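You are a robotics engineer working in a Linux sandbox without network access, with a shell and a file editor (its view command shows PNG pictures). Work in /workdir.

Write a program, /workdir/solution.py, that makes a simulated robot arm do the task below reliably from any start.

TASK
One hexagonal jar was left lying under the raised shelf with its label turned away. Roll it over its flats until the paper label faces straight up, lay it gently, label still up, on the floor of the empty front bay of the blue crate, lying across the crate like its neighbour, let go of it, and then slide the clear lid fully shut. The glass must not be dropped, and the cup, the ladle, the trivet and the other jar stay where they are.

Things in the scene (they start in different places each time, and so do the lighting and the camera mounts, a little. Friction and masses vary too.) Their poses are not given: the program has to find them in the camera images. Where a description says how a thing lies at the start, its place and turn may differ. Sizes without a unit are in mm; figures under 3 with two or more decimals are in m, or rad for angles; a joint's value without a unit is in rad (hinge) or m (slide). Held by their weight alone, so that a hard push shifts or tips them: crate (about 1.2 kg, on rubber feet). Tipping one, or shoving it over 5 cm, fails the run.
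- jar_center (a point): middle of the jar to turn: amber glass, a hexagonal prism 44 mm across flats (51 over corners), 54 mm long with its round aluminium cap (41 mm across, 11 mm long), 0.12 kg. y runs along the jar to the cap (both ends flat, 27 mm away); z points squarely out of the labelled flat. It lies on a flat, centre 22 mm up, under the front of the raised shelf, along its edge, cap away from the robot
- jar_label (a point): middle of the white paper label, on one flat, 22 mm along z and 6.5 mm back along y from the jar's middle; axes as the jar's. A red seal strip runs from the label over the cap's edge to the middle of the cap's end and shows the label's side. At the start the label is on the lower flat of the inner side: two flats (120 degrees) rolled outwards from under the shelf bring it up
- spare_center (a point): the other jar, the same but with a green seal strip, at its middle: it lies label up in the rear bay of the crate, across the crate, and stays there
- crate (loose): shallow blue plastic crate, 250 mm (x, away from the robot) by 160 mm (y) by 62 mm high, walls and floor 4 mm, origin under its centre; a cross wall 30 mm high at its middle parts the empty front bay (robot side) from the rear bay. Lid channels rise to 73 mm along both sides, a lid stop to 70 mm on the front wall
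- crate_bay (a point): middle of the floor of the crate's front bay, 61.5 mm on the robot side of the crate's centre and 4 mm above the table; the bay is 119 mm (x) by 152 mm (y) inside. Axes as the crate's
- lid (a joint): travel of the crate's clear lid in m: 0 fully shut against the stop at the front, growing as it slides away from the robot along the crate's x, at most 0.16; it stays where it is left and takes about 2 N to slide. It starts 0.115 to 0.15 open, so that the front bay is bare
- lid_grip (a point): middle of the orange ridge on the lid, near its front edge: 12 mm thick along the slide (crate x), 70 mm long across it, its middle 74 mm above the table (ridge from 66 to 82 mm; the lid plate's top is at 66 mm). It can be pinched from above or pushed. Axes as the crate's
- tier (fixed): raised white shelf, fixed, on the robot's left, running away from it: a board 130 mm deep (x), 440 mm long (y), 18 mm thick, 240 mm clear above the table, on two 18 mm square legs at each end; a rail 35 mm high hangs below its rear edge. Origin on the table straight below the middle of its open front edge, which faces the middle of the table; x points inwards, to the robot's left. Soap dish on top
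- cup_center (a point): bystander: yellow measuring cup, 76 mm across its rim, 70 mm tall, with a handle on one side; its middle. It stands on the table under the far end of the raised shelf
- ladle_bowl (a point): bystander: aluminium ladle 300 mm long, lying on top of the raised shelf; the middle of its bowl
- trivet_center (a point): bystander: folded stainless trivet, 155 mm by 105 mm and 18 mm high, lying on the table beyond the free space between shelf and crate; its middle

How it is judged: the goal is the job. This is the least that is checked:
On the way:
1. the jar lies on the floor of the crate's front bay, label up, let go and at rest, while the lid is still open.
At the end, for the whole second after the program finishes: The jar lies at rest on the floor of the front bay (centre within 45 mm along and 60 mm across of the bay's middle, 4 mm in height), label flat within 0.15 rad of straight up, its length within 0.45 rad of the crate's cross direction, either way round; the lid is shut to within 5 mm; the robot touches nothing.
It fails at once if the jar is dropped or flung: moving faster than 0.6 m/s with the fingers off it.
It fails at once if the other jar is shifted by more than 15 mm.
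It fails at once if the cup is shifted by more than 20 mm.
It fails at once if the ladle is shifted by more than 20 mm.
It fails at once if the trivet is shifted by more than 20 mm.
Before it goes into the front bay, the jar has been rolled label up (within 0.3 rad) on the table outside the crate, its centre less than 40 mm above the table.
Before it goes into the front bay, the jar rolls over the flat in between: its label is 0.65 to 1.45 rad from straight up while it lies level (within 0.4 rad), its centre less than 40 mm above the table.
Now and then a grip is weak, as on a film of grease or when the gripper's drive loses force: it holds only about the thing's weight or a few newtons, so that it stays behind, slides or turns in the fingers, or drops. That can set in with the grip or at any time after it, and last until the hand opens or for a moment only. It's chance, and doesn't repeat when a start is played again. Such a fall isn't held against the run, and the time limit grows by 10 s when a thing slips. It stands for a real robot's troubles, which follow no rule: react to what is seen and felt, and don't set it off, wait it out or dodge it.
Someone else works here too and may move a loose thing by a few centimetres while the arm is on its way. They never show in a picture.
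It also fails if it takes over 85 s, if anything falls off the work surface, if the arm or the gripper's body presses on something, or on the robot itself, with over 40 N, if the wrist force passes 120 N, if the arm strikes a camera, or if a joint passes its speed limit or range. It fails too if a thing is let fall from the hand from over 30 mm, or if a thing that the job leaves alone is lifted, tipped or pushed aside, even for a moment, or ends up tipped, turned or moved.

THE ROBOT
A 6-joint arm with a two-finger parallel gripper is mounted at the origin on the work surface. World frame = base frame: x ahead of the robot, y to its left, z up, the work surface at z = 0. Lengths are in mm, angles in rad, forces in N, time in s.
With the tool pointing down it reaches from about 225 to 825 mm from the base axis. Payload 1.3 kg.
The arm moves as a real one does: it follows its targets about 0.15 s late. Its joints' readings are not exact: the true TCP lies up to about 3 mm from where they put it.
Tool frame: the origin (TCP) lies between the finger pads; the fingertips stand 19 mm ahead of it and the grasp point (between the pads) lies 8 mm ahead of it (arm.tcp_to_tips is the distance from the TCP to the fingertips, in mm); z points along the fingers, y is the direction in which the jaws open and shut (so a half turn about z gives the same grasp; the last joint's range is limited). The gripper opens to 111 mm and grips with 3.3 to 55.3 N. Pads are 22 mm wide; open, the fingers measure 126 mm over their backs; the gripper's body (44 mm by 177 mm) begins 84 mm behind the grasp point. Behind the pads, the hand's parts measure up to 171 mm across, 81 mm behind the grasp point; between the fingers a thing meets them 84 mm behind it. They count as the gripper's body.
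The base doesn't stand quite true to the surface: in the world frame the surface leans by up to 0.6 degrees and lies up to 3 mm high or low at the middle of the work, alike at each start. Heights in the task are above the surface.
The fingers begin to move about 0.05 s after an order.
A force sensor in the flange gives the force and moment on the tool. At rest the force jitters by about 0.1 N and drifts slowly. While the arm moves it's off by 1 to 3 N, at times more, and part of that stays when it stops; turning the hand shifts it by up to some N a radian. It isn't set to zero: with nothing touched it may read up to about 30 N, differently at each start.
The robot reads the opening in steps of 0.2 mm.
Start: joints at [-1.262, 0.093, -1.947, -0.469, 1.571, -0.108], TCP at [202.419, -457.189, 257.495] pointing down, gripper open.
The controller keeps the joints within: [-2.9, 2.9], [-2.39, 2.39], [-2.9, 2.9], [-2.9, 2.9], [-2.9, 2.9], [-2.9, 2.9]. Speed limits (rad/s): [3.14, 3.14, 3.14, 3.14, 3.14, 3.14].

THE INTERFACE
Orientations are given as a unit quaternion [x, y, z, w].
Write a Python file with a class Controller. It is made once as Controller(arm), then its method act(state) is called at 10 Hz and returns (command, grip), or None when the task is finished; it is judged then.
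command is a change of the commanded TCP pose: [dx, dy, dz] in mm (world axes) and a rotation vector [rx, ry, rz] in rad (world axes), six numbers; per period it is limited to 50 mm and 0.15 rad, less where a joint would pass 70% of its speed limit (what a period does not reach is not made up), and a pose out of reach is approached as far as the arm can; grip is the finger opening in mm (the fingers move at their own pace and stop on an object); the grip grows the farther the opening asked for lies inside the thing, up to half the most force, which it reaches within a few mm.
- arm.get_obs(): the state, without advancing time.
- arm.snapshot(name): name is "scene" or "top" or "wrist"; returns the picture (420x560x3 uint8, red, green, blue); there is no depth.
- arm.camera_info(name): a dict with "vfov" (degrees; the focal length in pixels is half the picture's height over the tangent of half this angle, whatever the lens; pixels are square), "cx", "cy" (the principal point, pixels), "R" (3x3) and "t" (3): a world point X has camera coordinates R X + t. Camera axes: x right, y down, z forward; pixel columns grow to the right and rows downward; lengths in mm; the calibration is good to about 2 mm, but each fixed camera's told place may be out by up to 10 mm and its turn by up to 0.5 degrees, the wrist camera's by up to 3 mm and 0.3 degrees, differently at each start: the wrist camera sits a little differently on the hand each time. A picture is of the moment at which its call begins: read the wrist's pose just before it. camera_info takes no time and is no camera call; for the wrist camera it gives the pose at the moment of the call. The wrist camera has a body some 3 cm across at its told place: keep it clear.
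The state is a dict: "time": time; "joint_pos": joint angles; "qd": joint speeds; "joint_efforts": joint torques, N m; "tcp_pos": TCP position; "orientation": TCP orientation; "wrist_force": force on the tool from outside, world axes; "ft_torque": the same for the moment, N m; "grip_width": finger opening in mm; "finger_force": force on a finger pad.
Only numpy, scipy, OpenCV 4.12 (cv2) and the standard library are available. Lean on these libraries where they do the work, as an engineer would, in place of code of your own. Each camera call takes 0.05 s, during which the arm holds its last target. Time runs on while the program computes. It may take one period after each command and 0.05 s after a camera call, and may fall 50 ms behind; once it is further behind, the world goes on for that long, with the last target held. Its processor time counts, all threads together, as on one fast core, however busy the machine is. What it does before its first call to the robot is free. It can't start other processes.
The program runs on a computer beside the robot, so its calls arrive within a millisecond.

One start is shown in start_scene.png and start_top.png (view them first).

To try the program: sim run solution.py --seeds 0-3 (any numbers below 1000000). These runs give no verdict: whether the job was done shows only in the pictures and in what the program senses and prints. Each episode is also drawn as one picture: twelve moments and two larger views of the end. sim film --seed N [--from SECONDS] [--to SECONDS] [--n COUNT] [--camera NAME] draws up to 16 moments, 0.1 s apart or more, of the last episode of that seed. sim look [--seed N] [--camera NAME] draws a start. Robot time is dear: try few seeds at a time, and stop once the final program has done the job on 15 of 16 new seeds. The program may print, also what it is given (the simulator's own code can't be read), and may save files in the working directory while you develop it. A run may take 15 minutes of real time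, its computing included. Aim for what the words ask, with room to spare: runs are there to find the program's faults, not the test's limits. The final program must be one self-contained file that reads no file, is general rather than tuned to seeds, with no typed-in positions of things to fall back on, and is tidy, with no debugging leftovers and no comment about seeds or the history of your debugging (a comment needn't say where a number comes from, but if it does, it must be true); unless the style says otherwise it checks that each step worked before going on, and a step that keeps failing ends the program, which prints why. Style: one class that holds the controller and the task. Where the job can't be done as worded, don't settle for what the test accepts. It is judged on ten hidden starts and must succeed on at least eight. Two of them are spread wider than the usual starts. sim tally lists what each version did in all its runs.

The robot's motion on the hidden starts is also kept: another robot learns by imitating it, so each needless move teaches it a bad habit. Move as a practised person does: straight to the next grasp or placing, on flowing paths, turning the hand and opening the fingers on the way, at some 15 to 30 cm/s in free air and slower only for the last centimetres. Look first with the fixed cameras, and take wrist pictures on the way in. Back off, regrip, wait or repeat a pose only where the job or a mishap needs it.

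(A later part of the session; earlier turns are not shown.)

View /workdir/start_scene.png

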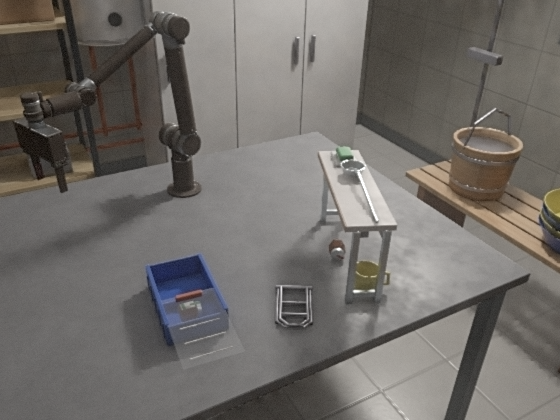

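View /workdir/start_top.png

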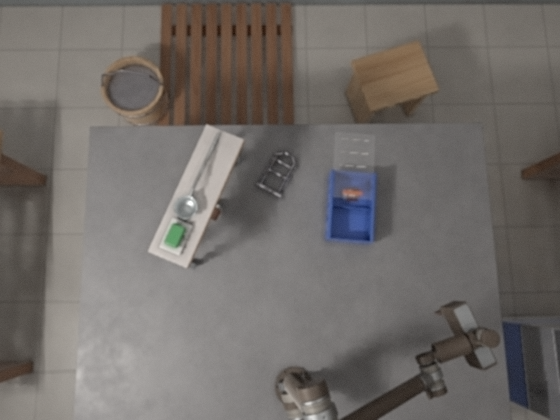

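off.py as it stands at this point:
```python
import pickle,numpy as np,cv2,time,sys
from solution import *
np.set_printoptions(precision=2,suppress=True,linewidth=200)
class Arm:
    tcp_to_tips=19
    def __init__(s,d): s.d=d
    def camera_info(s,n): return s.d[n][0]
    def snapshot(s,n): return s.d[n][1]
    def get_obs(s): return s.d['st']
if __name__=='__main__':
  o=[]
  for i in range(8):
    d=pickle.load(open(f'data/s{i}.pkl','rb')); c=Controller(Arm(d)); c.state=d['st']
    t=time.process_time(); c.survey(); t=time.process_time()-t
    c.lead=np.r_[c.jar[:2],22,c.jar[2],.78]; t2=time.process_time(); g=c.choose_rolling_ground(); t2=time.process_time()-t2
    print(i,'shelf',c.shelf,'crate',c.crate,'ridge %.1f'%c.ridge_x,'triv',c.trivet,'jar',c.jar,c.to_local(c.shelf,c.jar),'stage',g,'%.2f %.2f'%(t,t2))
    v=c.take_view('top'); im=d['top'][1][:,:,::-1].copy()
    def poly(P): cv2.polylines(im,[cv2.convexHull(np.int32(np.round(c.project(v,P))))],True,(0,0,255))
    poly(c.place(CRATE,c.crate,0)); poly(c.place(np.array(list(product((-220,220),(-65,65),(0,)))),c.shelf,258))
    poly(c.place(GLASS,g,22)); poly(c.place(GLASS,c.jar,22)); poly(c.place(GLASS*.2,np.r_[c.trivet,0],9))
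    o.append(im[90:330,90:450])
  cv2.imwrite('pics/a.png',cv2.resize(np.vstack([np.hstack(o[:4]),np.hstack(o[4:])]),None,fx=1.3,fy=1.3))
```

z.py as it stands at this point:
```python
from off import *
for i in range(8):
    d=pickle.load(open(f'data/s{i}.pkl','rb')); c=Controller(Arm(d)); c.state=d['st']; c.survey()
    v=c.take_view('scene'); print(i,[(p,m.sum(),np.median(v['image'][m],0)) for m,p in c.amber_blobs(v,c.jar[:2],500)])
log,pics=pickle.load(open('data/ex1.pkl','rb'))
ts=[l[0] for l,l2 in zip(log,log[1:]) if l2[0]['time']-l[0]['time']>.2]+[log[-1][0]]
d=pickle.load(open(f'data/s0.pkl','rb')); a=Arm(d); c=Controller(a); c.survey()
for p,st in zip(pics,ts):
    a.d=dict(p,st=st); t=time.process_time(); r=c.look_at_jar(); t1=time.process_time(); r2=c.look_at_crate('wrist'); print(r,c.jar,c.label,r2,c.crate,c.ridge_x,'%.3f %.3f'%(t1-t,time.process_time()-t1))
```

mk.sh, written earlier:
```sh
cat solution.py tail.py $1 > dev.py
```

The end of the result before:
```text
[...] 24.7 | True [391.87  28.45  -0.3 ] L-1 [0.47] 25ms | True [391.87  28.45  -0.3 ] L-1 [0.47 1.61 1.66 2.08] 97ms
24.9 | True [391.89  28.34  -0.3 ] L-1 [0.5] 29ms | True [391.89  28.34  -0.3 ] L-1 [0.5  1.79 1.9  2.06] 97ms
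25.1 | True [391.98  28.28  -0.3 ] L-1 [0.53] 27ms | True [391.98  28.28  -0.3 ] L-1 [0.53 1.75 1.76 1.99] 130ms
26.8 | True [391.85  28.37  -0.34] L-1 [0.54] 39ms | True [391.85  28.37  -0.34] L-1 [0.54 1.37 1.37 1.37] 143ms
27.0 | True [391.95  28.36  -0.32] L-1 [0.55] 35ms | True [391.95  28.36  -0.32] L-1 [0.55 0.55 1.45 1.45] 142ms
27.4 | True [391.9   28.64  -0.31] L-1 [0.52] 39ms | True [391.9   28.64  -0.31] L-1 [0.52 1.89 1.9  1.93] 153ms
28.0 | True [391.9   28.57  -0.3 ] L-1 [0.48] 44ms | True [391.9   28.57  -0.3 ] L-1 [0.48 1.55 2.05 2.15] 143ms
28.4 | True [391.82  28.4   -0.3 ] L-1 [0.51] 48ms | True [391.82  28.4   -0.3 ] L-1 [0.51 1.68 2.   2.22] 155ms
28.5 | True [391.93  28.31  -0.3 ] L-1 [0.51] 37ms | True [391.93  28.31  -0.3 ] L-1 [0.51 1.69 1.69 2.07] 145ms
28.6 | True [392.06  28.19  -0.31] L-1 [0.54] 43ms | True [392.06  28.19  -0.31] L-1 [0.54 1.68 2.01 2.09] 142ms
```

```bash
cd /workdir; sh mk.sh; sim run dev.py --seeds 0; python3 show.py 59579 l 14 26;  python3 show.py 59579 p 11 30
```

View /workdir/pics/a.png

```text
seed 0: ran (30.92 s, 0.23 s of it while the program computed)
  peaks (forces smoothed over 0.04 s; joint_speed as a share of its limit): {'wrist_N': 10.8, 'joint_speed': 0.46}
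  printed:
    tag 59579
      0.0 s  plan shift [-0.28  0.78 84.  ] jar [508.77 294.56  -0.28] label -2
      7.6 s  plan roll [-0.31 -0.45 84.  ] jar [399.9   58.74  -0.31] label -2
     11.9 s  plan roll [-0.33 -0.67 84.  ] jar [393.15  30.54  -0.33] label -1
     19.4 s  The jar lies label up in the front bay.
     29.6 s  Stopping: the lid does not shut.
seed 0 drawn, picture: /workdir/pics/film_12_0.png
1 run
14.07 stow_jar/take_jar/wait_for_fingers 393 31 22 -0.33 -0.67 | 0.3 -0.8 0.2 | F -7.2 -9.2 3.3 | w 66.8 f 0.0
14.18 stow_jar/take_jar/wait_for_fingers 393 31 22 -0.33 -0.67 | 0.3 -0.4 0.2 | F -6.8 -10.0 2.9 | w 54.0 f 27.6
14.28 stow_jar/roll                      393 31 22 -0.33 -0.67 | -0.3 -2.4 1.4 | F -7.3 -9.7 2.8 | w 54.0 f 27.6
14.38 stow_jar/roll                      393 31 22 -0.33 -0.67 | -1.1 -4.3 2.3 | F -7.3 -9.6 3.2 | w 54.0 f 27.6
14.47 stow_jar/roll                      395 31 22 -0.33 -0.65 | -4.0 -6.3 2.9 | F -6.5 -9.5 3.1 | w 54.0 f 27.6
14.57 stow_jar/roll                      396 29 22 -0.32 -0.62 | -5.6 -7.3 3.1 | F -8.4 -8.7 9.3 | w 54.0 f 27.6
14.68 stow_jar/roll                      396 28 22 -0.32 -0.56 | -6.2 -8.0 2.9 | F -8.5 -7.8 9.5 | w 54.0 f 27.6
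14.78 stow_jar/roll                      395 26 23 -0.32 -0.47 | -6.4 -8.3 2.3 | F -7.9 -8.5 10.4 | w 54.0 f 27.6
14.88 stow_jar/roll                      394 24 23 -0.32 -0.38 | -6.5 -8.5 1.7 | F -7.7 -9.8 7.8 | w 54.0 f 27.6
14.97 stow_jar/roll                      394 21 24 -0.32 -0.28 | -6.5 -8.6 1.0 | F -8.3 -8.6 7.0 | w 54.0 f 27.6
15.07 stow_jar/roll                      393 19 24 -0.32 -0.19 | -6.5 -8.5 0.3 | F -7.1 -9.3 5.3 | w 54.0 f 27.6
15.18 stow_jar/roll                      391 16 24 -0.32 -0.10 | -5.0 -7.4 -0.7 | F -7.0 -10.1 -0.8 | w 54.0 f 27.6
15.28 stow_jar/roll                      390 13 24 -0.32 -0.00 | -5.3 -6.8 -2.5 | F -6.4 -10.5 -1.8 | w 54.0 f 27.6
15.38 stow_jar/roll/settle               389 8 24 -0.32 0.08 | -3.9 -1.8 -1.8 | F -6.6 -11.7 -1.7 | w 54.0 f 27.6
15.47 stow_jar/roll/settle               388 5 23 -0.32 0.17 | -2.9 2.0 -0.7 | F -7.4 -11.0 -2.2 | w 54.0 f 27.6
15.57 stow_jar/roll/settle               387 -0 22 -0.33 0.25 | -2.0 6.6 0.4 | F -7.0 -11.7 -2.5 | w 54.0 f 27.6
15.68 stow_jar/roll/settle               386 -1 21 -0.33 0.31 | -1.5 7.7 1.0 | F -6.2 -9.9 -3.5 | w 54.0 f 27.6
15.78 stow_jar/roll/settle               386 -2 21 -0.33 0.34 | -1.3 8.3 1.1 | F -7.0 -9.8 -4.2 | w 54.0 f 27.6
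15.88 stow_jar/roll/settle               386 1 21 -0.33 0.36 | -1.1 5.9 0.6 | F -7.0 -9.7 -3.6 | w 54.0 f 27.6
15.97 stow_jar/roll/settle               386 3 22 -0.33 0.37 | -0.6 3.9 0.4 | F -6.7 -9.2 -3.8 | w 54.0 f 27.6
16.07 stow_jar/lay_in_bay/move           385 4 22 -0.33 0.37 | 3.0 -7.0 25.2 | F -6.6 -10.0 -3.6 | w 54.0 f 27.6
16.23 stow_jar/lay_in_bay/move           385 4 22 -0.33 0.38 | 6.5 -17.5 50.1 | F -6.7 -10.1 -3.7 | w 54.0 f 27.6
16.32 stow_jar/lay_in_bay/move           384 5 23 -0.34 0.38 | 11.2 -27.8 74.1 | F -7.9 -10.2 -4.6 | w 54.0 f 27.6
16.43 stow_jar/lay_in_bay/move           383 4 32 -0.36 0.38 | 15.1 -36.8 90.3 | F -7.9 -10.3 -4.8 | w 54.0 f 27.6
16.52 stow_jar/lay_in_bay/move           385 -1 48 -0.39 0.38 | 20.6 -53.0 74.2 | F -7.4 -8.7 -4.1 | w 54.0 f 27.6
16.62 stow_jar/lay_in_bay/move           389 -9 69 -0.44 0.38 | 23.7 -65.6 52.5 | F -7.6 -8.4 -4.7 | w 54.0 f 27.6
16.73 stow_jar/lay_in_bay/move           393 -20 90 -0.50 0.38 | 26.4 -76.2 31.5 | F -7.2 -7.6 -3.2 | w 54.0 f 27.6
16.82 stow_jar/lay_in_bay/move           398 -32 106 -0.58 0.38 | 28.3 -85.4 16.0 | F -6.4 -5.9 -1.5 | w 54.0 f 27.6
16.93 stow_jar/lay_in_bay/move           403 -49 113 -0.68 0.38 | 30.1 -89.0 8.7 | F -6.7 -8.1 -4.1 | w 54.0 f 27.6
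17.02 stow_jar/lay_in_bay/move           410 -68 118 -0.79 0.38 | 30.9 -90.0 3.8 | F -7.7 -6.1 -1.2 | w 54.0 f 27.6
17.18 stow_jar/lay_in_bay/move           418 -98 120 -0.94 0.38 | 30.7 -80.8 2.4 | F -8.5 -5.7 -2.8 | w 54.0 f 27.6
17.27 stow_jar/lay_in_bay/move           424 -115 120 -1.04 0.38 | 32.2 -84.4 2.3 | F -7.1 -5.8 -2.9 | w 54.0 f 27.6
17.38 stow_jar/lay_in_bay/settle         432 -133 120 -1.15 0.37 | 24.8 -65.9 2.3 | F -8.4 -4.9 -4.9 | w 54.0 f 27.6
17.52 stow_jar/lay_in_bay/settle         440 -160 120 -1.30 0.37 | 16.3 -38.8 2.3 | F -8.4 -3.3 -5.4 | w 54.0 f 27.6
17.62 stow_jar/lay_in_bay/settle         446 -172 120 -1.37 0.37 | 10.4 -26.7 2.3 | F -7.1 -1.9 -4.9 | w 54.0 f 27.6
17.73 stow_jar/lay_in_bay/set_down/move  450 -185 120 -1.44 0.37 | 6.1 -14.4 -10.4 | F -7.9 -3.1 -4.3 | w 54.0 f 27.6
17.88 stow_jar/lay_in_bay/set_down/move  454 -193 120 -1.49 0.38 | 2.5 -5.9 -23.4 | F -6.7 -2.5 -4.6 | w 54.0 f 27.6
17.98 stow_jar/lay_in_bay/set_down/move  455 -196 119 -1.50 0.38 | 0.6 -3.1 -35.5 | F -7.3 -2.8 -2.4 | w 54.0 f 27.6
18.07 stow_jar/lay_in_bay/set_down/move  456 -198 115 -1.50 0.38 | -0.6 -1.2 -43.9 | F -6.9 -1.9 -3.2 | w 54.0 f 27.6
18.18 stow_jar/lay_in_bay/set_down/move  458 -199 108 -1.50 0.38 | -2.7 0.8 -49.6 | F -7.1 -3.2 -4.1 | w 54.0 f 27.6
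18.27 stow_jar/lay_in_bay/set_down/move  459 -200 97 -1.50 0.39 | -3.7 1.6 -51.6 | F -6.0 -3.3 -3.4 | w 54.0 f 27.6
18.38 stow_jar/lay_in_bay/set_down/move  459 -200 85 -1.50 0.38 | -3.7 1.8 -51.8 | F -6.2 -2.2 -2.1 | w 54.0 f 27.6
18.48 stow_jar/lay_in_bay/set_down/move  459 -200 72 -1.50 0.38 | -3.5 1.8 -41.9 | F -6.3 -2.6 -4.0 | w 54.0 f 27.6
18.57 stow_jar/lay_in_bay/set_down/move  458 -200 59 -1.50 0.38 | -3.3 1.8 -32.0 | F -7.0 -2.9 -2.8 | w 54.0 f 27.6
18.68 stow_jar/lay_in_bay/set_down/move  458 -200 48 -1.50 0.38 | -3.0 1.8 -23.1 | F -6.2 -2.7 -3.5 | w 54.0 f 27.6
18.77 stow_jar/lay_in_bay/set_down/move  458 -200 39 -1.50 0.38 | -2.6 1.6 -16.8 | F -6.3 -2.7 -3.5 | w 54.0 f 27.6
18.88 stow_jar/lay_in_bay/set_down/move  457 -200 32 -1.50 0.38 | -2.0 1.3 -13.5 | F -6.4 -3.1 -3.9 | w 54.0 f 27.6
18.98 tow_jar/lay_in_bay/set_down/settle 456 -199 28 -1.50 0.38 | -1.3 0.8 -9.3 | F -7.4 -3.4 -3.8 | w 54.0 f 27.6
19.07 tow_jar/lay_in_bay/set_down/settle 456 -199 25 -1.50 0.38 | -0.8 0.5 -6.0 | F -6.9 -3.6 -3.8 | w 54.0 f 27.6
19.18 stow_jar/let_go/wait_for_fingers   456 -199 24 -1.50 0.39 | 0.0 0.0 0.0 | F -8.8 -1.7 2.0 | w 54.0 f 27.6
19.27 stow_jar/let_go/wait_for_fingers   456 -199 22 -1.51 0.38 | 0.8 -0.3 2.4 | F -7.3 -3.2 -3.3 | w 57.4 f 0.0
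19.38 shut_lid/rise/move                 456 -199 22 -1.50 0.39 | 0.4 -0.3 26.1 | F -7.0 -3.3 -2.8 | w 70.7 f 0.0
19.52 shut_lid/rise/move                 455 -198 21 -1.50 0.38 | 1.7 -1.1 52.5 | F -6.9 -3.0 -3.4 | w 75.8 f 0.0
19.62 shut_lid/rise/move                 455 -199 24 -1.50 0.38 | 1.3 -0.7 73.2 | F -7.1 -2.3 -2.8 | w 76.0 f 0.0
19.73 shut_lid/rise/move                 456 -199 35 -1.50 0.38 | 0.3 -0.0 87.3 | F -7.3 -2.7 -2.9 | w 76.0 f 0.0
19.82 shut_lid/move                      457 -200 52 -1.50 0.38 | 25.4 2.3 68.8 | F -7.2 -3.5 -4.1 | w 76.0 f 0.0
19.93 shut_lid/move                      456 -199 72 -1.50 0.38 | 51.9 3.3 46.9 | F -8.0 -3.0 -2.0 | w 72.5 f 0.0
20.07 shut_lid/move                      458 -200 97 -1.50 0.37 | 75.0 6.1 20.7 | F -7.0 -2.5 -3.3 | w 51.0 f 0.0
20.18 shut_lid/move                      467 -199 106 -1.51 0.34 | 92.1 7.5 10.0 | F -8.0 -3.6 -1.1 | w 38.5 f 0.0
20.27 shut_lid/move                      484 -199 112 -1.51 0.29 | 102.1 8.9 3.3 | F -7.4 -4.3 -1.8 | w 36.3 f 0.0
20.43 shut_lid/move                      514 -195 119 -1.50 0.21 | 73.1 5.4 -15.3 | F -7.5 -2.5 -1.0 | w 36.0 f 0.0
20.52 shut_lid/move                      533 -193 117 -1.50 0.15 | 54.9 3.7 -25.3 | F -7.8 -4.7 -0.9 | w 36.0 f 0.0
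20.62 shut_lid/move                      555 -192 116 -1.50 0.09 | 34.5 2.6 -35.5 | F -6.6 -3.9 -1.6 | w 36.0 f 0.0
20.73 shut_lid/settle                    572 -189 111 -1.50 0.04 | 17.6 -0.4 -30.9 | F -7.4 -3.3 -1.0 | w 36.0 f 0.0
20.82 shut_lid/settle                    583 -183 103 -1.50 0.02 | 6.6 -6.5 -22.8 | F -6.3 -1.1 0.2 | w 36.0 f 0.0
20.93 shut_lid/settle                    585 -187 93 -1.50 0.00 | 5.0 -2.1 -12.8 | F -8.2 -3.3 -1.3 | w 36.0 f 0.0
21.02 shut_lid/move                      586 -188 85 -1.50 -0.00 | -9.0 -2.0 -4.7 | F -7.9 -2.7 -0.4 | w 36.0 f 0.0
21.12 shut_lid/move                      588 -189 81 -1.50 -0.00 | -23.3 -1.9 -1.5 | F -7.5 -2.7 -0.0 | w 36.0 f 0.0
21.23 shut_lid/move                      588 -190 82 -1.50 0.00 | -37.0 -2.2 -1.5 | F -7.2 -2.9 0.4 | w 36.0 f 0.0
21.32 shut_lid/move                      586 -189 80 -1.50 0.00 | -47.7 -3.8 0.0 | F -6.1 -3.8 0.5 | w 36.0 f 0.0
21.43 shut_lid/move                      576 -185 76 -1.50 -0.00 | -50.2 -8.3 4.3 | F -6.6 -1.5 -1.7 | w 36.0 f 0.0
21.52 shut_lid/move                      566 -186 77 -1.50 0.00 | -53.0 -8.5 3.3 | F -5.9 -1.9 -1.9 | w 36.0 f 1.2
21.62 shut_lid/move                      554 -187 77 -1.50 0.00 | -53.5 -8.6 3.3 | F -4.2 -2.6 -2.7 | w 36.0 f 1.2
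21.73 shut_lid/move                      541 -188 77 -1.50 0.00 | -53.6 -8.7 3.2 | F -4.6 -2.2 -2.1 | w 36.0 f 1.2
21.82 shut_lid/move                      528 -188 77 -1.50 0.00 | -53.6 -8.8 3.2 | F -4.0 -2.5 -2.9 | w 36.0 f 1.2
21.93 shut_lid/move                      516 -189 77 -1.50 0.00 | -53.6 -8.8 3.2 | F -4.1 -1.2 -1.4 | w 36.0 f 1.2
22.02 shut_lid/move                      503 -190 77 -1.50 0.00 | -53.9 -8.8 2.8 | F -5.1 -1.9 -2.3 | w 36.0 f 1.2
22.12 shut_lid/move                      491 -191 77 -1.50 0.00 | -54.0 -8.8 2.6 | F -4.3 -2.5 -2.8 | w 36.0 f 1.2
22.23 shut_lid/move                      478 -192 77 -1.50 0.00 | -44.1 -8.2 2.5 | F -4.4 -1.7 -2.8 | w 36.0 f 1.2
22.32 shut_lid/move                      465 -193 78 -1.50 0.01 | -34.5 -7.4 2.1 | F -4.3 -1.4 -3.1 | w 36.0 f 1.2
22.43 shut_lid/move                      454 -193 78 -1.50 0.01 | -25.8 -6.9 2.1 | F -4.5 -1.1 -2.5 | w 36.0 f 1.2
22.52 shut_lid/move                      444 -195 79 -1.50 0.01 | -19.0 -5.3 1.1 | F -4.8 -1.1 -1.5 | w 36.0 f 1.1
22.62 shut_lid/move                      437 -197 80 -1.50 0.00 | -14.9 -3.6 0.4 | F -5.8 -1.3 -1.7 | w 36.0 f 1.1
22.73 shut_lid/settle                    434 -198 80 -1.50 0.01 | -11.0 -2.4 0.1 | F -1.9 -2.5 -4.9 | w 36.0 f 2.6
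22.82 shut_lid/settle                    430 -199 80 -1.50 0.00 | -6.9 -1.4 0.1 | F -2.3 -1.0 -4.3 | w 36.0 f 2.3
22.93 shut_lid/settle                    426 -200 80 -1.50 0.00 | -3.8 -0.8 0.1 | F -2.9 -2.4 -3.8 | w 36.0 f 2.3
23.02 shut_lid/move                      424 -200 80 -1.50 0.00 | 4.0 0.1 9.0 | F -3.2 -2.9 -3.9 | w 36.0 f 2.3
23.12 shut_lid/move                      423 -200 80 -1.50 0.00 | 9.0 0.4 18.0 | F -3.3 -2.8 -4.0 | w 36.0 f 2.1
23.23 shut_lid/move                      423 -201 81 -1.50 0.00 | 0.1 -0.0 43.4 | F -3.4 -2.1 -4.8 | w 36.0 f 2.3
23.32 shut_lid/move                      422 -201 82 -1.50 -0.01 | -7.6 -0.7 67.5 | F -3.9 -2.3 -5.2 | w 36.0 f 1.7
23.43 shut_lid/settle                    422 -203 92 -1.50 -0.01 | -7.6 2.2 58.3 | F -7.6 -2.7 -0.5 | w 36.0 f 0.0
23.52 shut_lid/settle                    421 -204 106 -1.50 -0.01 | -6.5 3.2 43.8 | F -6.8 -2.3 -2.1 | w 36.0 f 0.0
23.62 shut_lid/settle                    418 -204 123 -1.50 -0.01 | -3.8 3.0 26.5 | F -6.6 -2.6 -0.1 | w 36.0 f 0.0
23.73 shut_lid/settle                    415 -204 138 -1.50 -0.01 | -0.2 3.2 12.0 | F -7.6 -3.1 0.4 | w 36.0 f 0.0
23.82 shut_lid/settle                    412 -204 146 -1.50 -0.01 | 2.4 3.2 4.1 | F -6.7 -2.8 -0.1 | w 36.0 f 0.0
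23.93 shut_lid/move                      412 -204 148 -1.50 -0.01 | 14.0 2.8 -16.0 | F -7.2 -3.1 -0.9 | w 36.0 f 0.0
24.07 shut_lid/move                      413 -203 149 -1.50 -0.00 | 24.5 2.4 -34.3 | F -7.0 -3.0 -2.2 | w 36.0 f 0.0
24.18 shut_lid/move                      414 -204 149 -1.50 -0.00 | 24.3 3.1 -46.2 | F -8.0 -3.2 0.5 | w 36.0 f 0.0
24.27 shut_lid/move                      419 -205 144 -1.50 -0.00 | 21.1 4.3 -51.9 | F -7.2 -3.2 0.8 | w 36.0 f 0.0
24.38 shut_lid/move                      425 -204 132 -1.50 -0.00 | 15.9 3.5 -51.9 | F -8.1 -2.4 0.6 | w 36.0 f 0.0
24.48 shut_lid/settle                    432 -203 118 -1.50 -0.00 | 9.4 3.0 -38.5 | F -8.3 -3.0 0.0 | w 36.0 f 0.0
24.57 shut_lid/settle                    438 -203 107 -1.50 0.00 | 3.3 2.8 -26.7 | F -6.5 -3.0 -0.2 | w 36.0 f 0.0
24.68 shut_lid/settle                    442 -203 98 -1.50 0.01 | -1.2 3.2 -17.6 | F -8.2 -2.6 0.1 | w 36.0 f 0.0
24.77 shut_lid/settle                    443 -203 90 -1.50 0.01 | -1.9 2.8 -9.5 | F -7.6 -2.8 -0.3 | w 36.0 f 0.0
24.88 shut_lid/move                      443 -202 84 -1.50 0.01 | -10.7 1.0 -4.3 | F -8.2 -2.8 -0.3 | w 36.0 f 0.0
24.98 shut_lid/move                      442 -201 82 -1.50 0.00 | -19.4 -0.3 -2.1 | F -7.1 -3.5 -0.4 | w 36.0 f 0.0
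25.07 shut_lid/move                      441 -201 81 -1.50 0.00 | -20.8 -1.1 -1.1 | F -7.2 -3.1 -0.3 | w 36.0 f 0.0
25.18 shut_lid/move                      437 -199 79 -1.49 -0.00 | -20.1 -3.2 1.4 | F -7.7 -3.6 -0.4 | w 36.0 f 0.0
25.27 shut_lid/move                      431 -198 76 -1.49 -0.01 | -16.9 -4.6 3.6 | F -7.2 -3.2 0.0 | w 36.0 f 0.0
25.38 shut_lid/move                      426 -199 77 -1.49 -0.00 | -14.3 -3.7 2.5 | F -6.9 -3.6 0.1 | w 36.0 f 0.0
25.48 shut_lid/move                      422 -200 79 -1.50 0.00 | -13.2 -2.9 1.4 | F -3.6 -4.0 -4.3 | w 36.0 f 2.0
25.57 shut_lid/settle                    420 -199 79 -1.50 0.00 | -10.8 -3.8 0.7 | F -2.0 -3.5 -4.9 | w 36.0 f 2.2
25.68 shut_lid/settle                    416 -199 79 -1.50 0.00 | -7.2 -3.4 0.7 | F -3.1 -2.3 -3.9 | w 36.0 f 2.2
25.77 shut_lid/settle                    413 -200 79 -1.50 0.00 | -4.0 -2.7 0.7 | F -3.4 -1.9 -3.8 | w 36.0 f 2.1
25.88 shut_lid/move                      410 -201 79 -1.50 0.00 | 4.1 -0.7 9.4 | F -3.8 -1.8 -4.5 | w 36.0 f 2.0
25.98 shut_lid/move                      410 -201 80 -1.49 0.00 | 8.8 -0.9 18.3 | F -3.4 -1.8 -3.6 | w 36.0 f 2.0
11.9 jar True L-1 [393.15  30.54  -0.33]
13.2 jar True L-1 [393.15  30.54  -0.33]
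17.0 crate True [ 517.85 -194.83    0.07] 42.5
17.4 crate False [ 517.85 -194.83    0.07] 42.5
17.7 crate True [ 516.39 -194.29    0.07] 37.5
19.4 jar True L0 [ 455.42 -200.6    -1.51]
19.9 crate True [ 516.4  -194.44    0.07] 37.0
20.3 crate True [ 516.4  -194.35    0.07] 38.5
23.9 crate True [ 502.46 -195.75    0.07] -96.5
26.8 crate True [ 488.43 -196.92    0.08] -96.0
27.0 crate True [ 488.72 -196.9     0.08] -95.5
29.6 crate True [ 475.28 -198.21    0.08] -96.5
```

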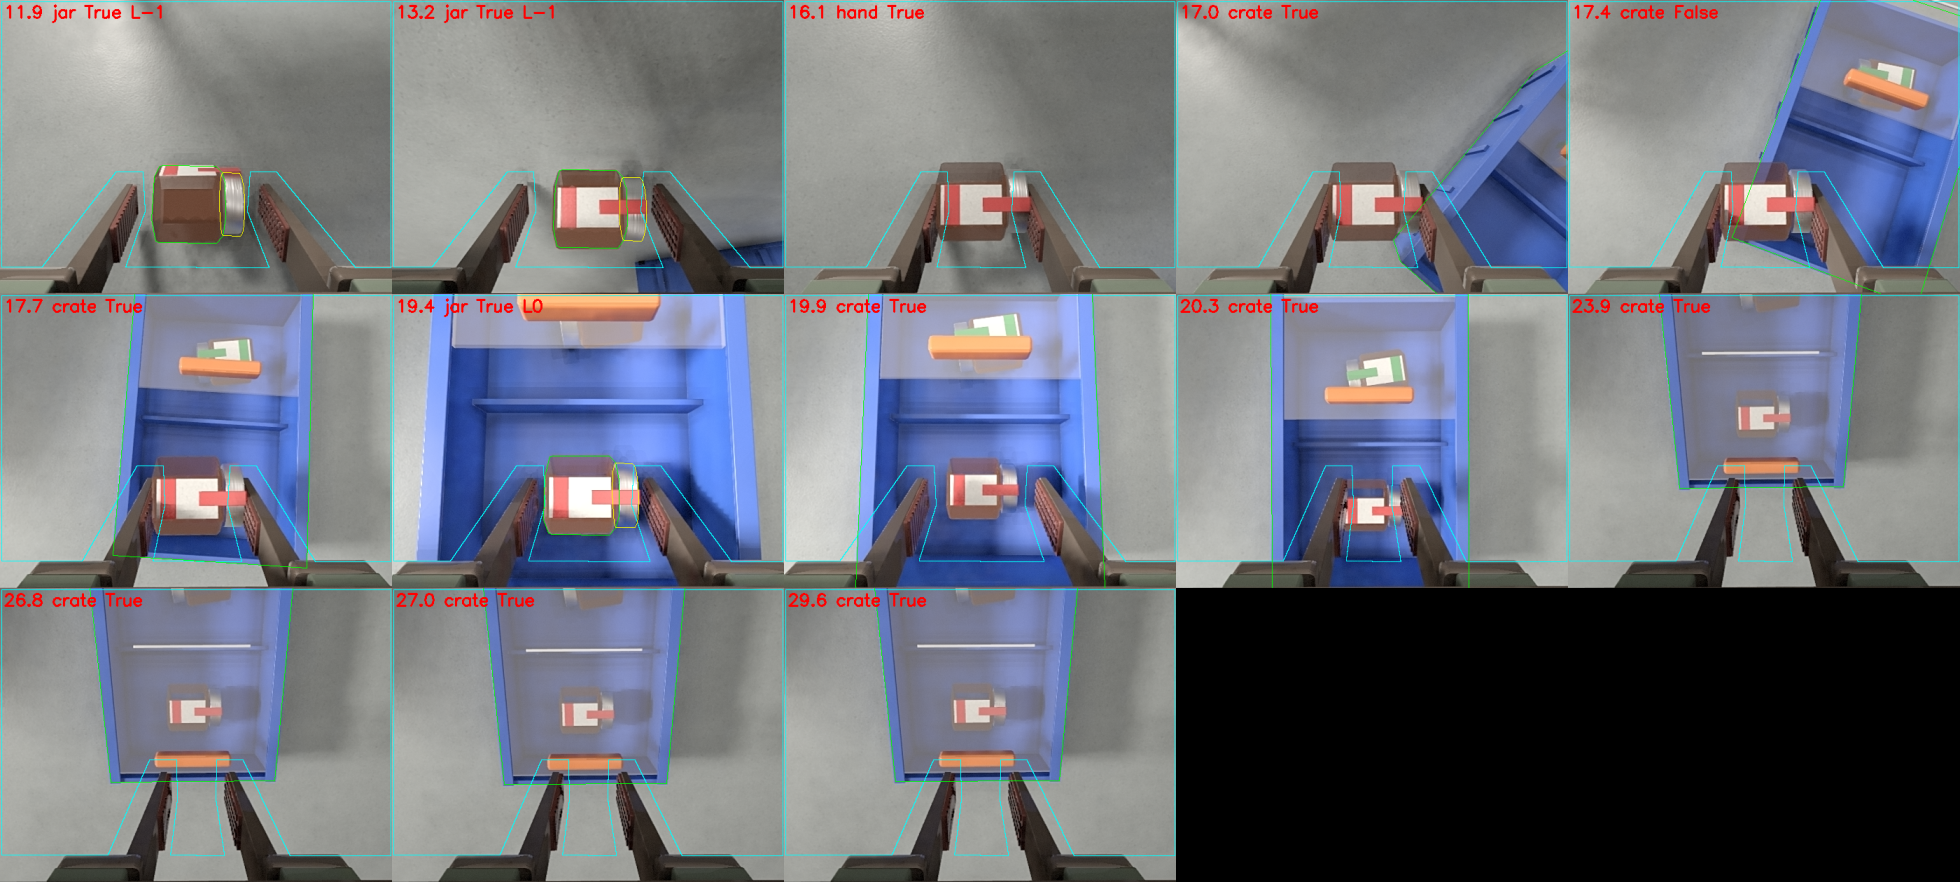

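```bash
cd /workdir; cat > z.py <<'E'
from off import *
log,pics=pickle.load(open(f'data/run_59579.pkl','rb'))
o=[]
for t,z in ((20.3,66),(23.9,66),(23.9,82)):
    p=min(pics,key=lambda p:abs(p['st']['time']-t))
    c=Controller(Arm({p['cam']:(p['info'],p['im']),'st':p['st']})); v=c.take_view('wrist')
    x0=70 if t<21 else -60
    g=np.stack(np.meshgrid(x0-np.arange(640)/8,90-np.arange(640)/8,indexing='ij'),-1).reshape(-1,2)
    px=c.project(v,np.c_[c.to_world(p['crate'],g),np.full(len(g),z)]).reshape(640,640,2)
    im=cv2.remap(p['im'][:,:,::-1],np.float32(px),None,cv2.INTER_CUBIC)
    for k in range(0,80,10): cv2.putText(im,f'-- {x0-k}',(0,k*8+5),0,.6,(0,0,0),1)
    o.append(im)
cv2.imwrite('pics/a.png',np.hstack(o))
E
python3 z.py; sim film --seed 0 --from 21 --to 24 --n 6 --camera wrist
```

View /workdir/pics/a.png

View /workdir/pics/film_12_0.png

```text
picture: /workdir/pics/part_0_0.png
```

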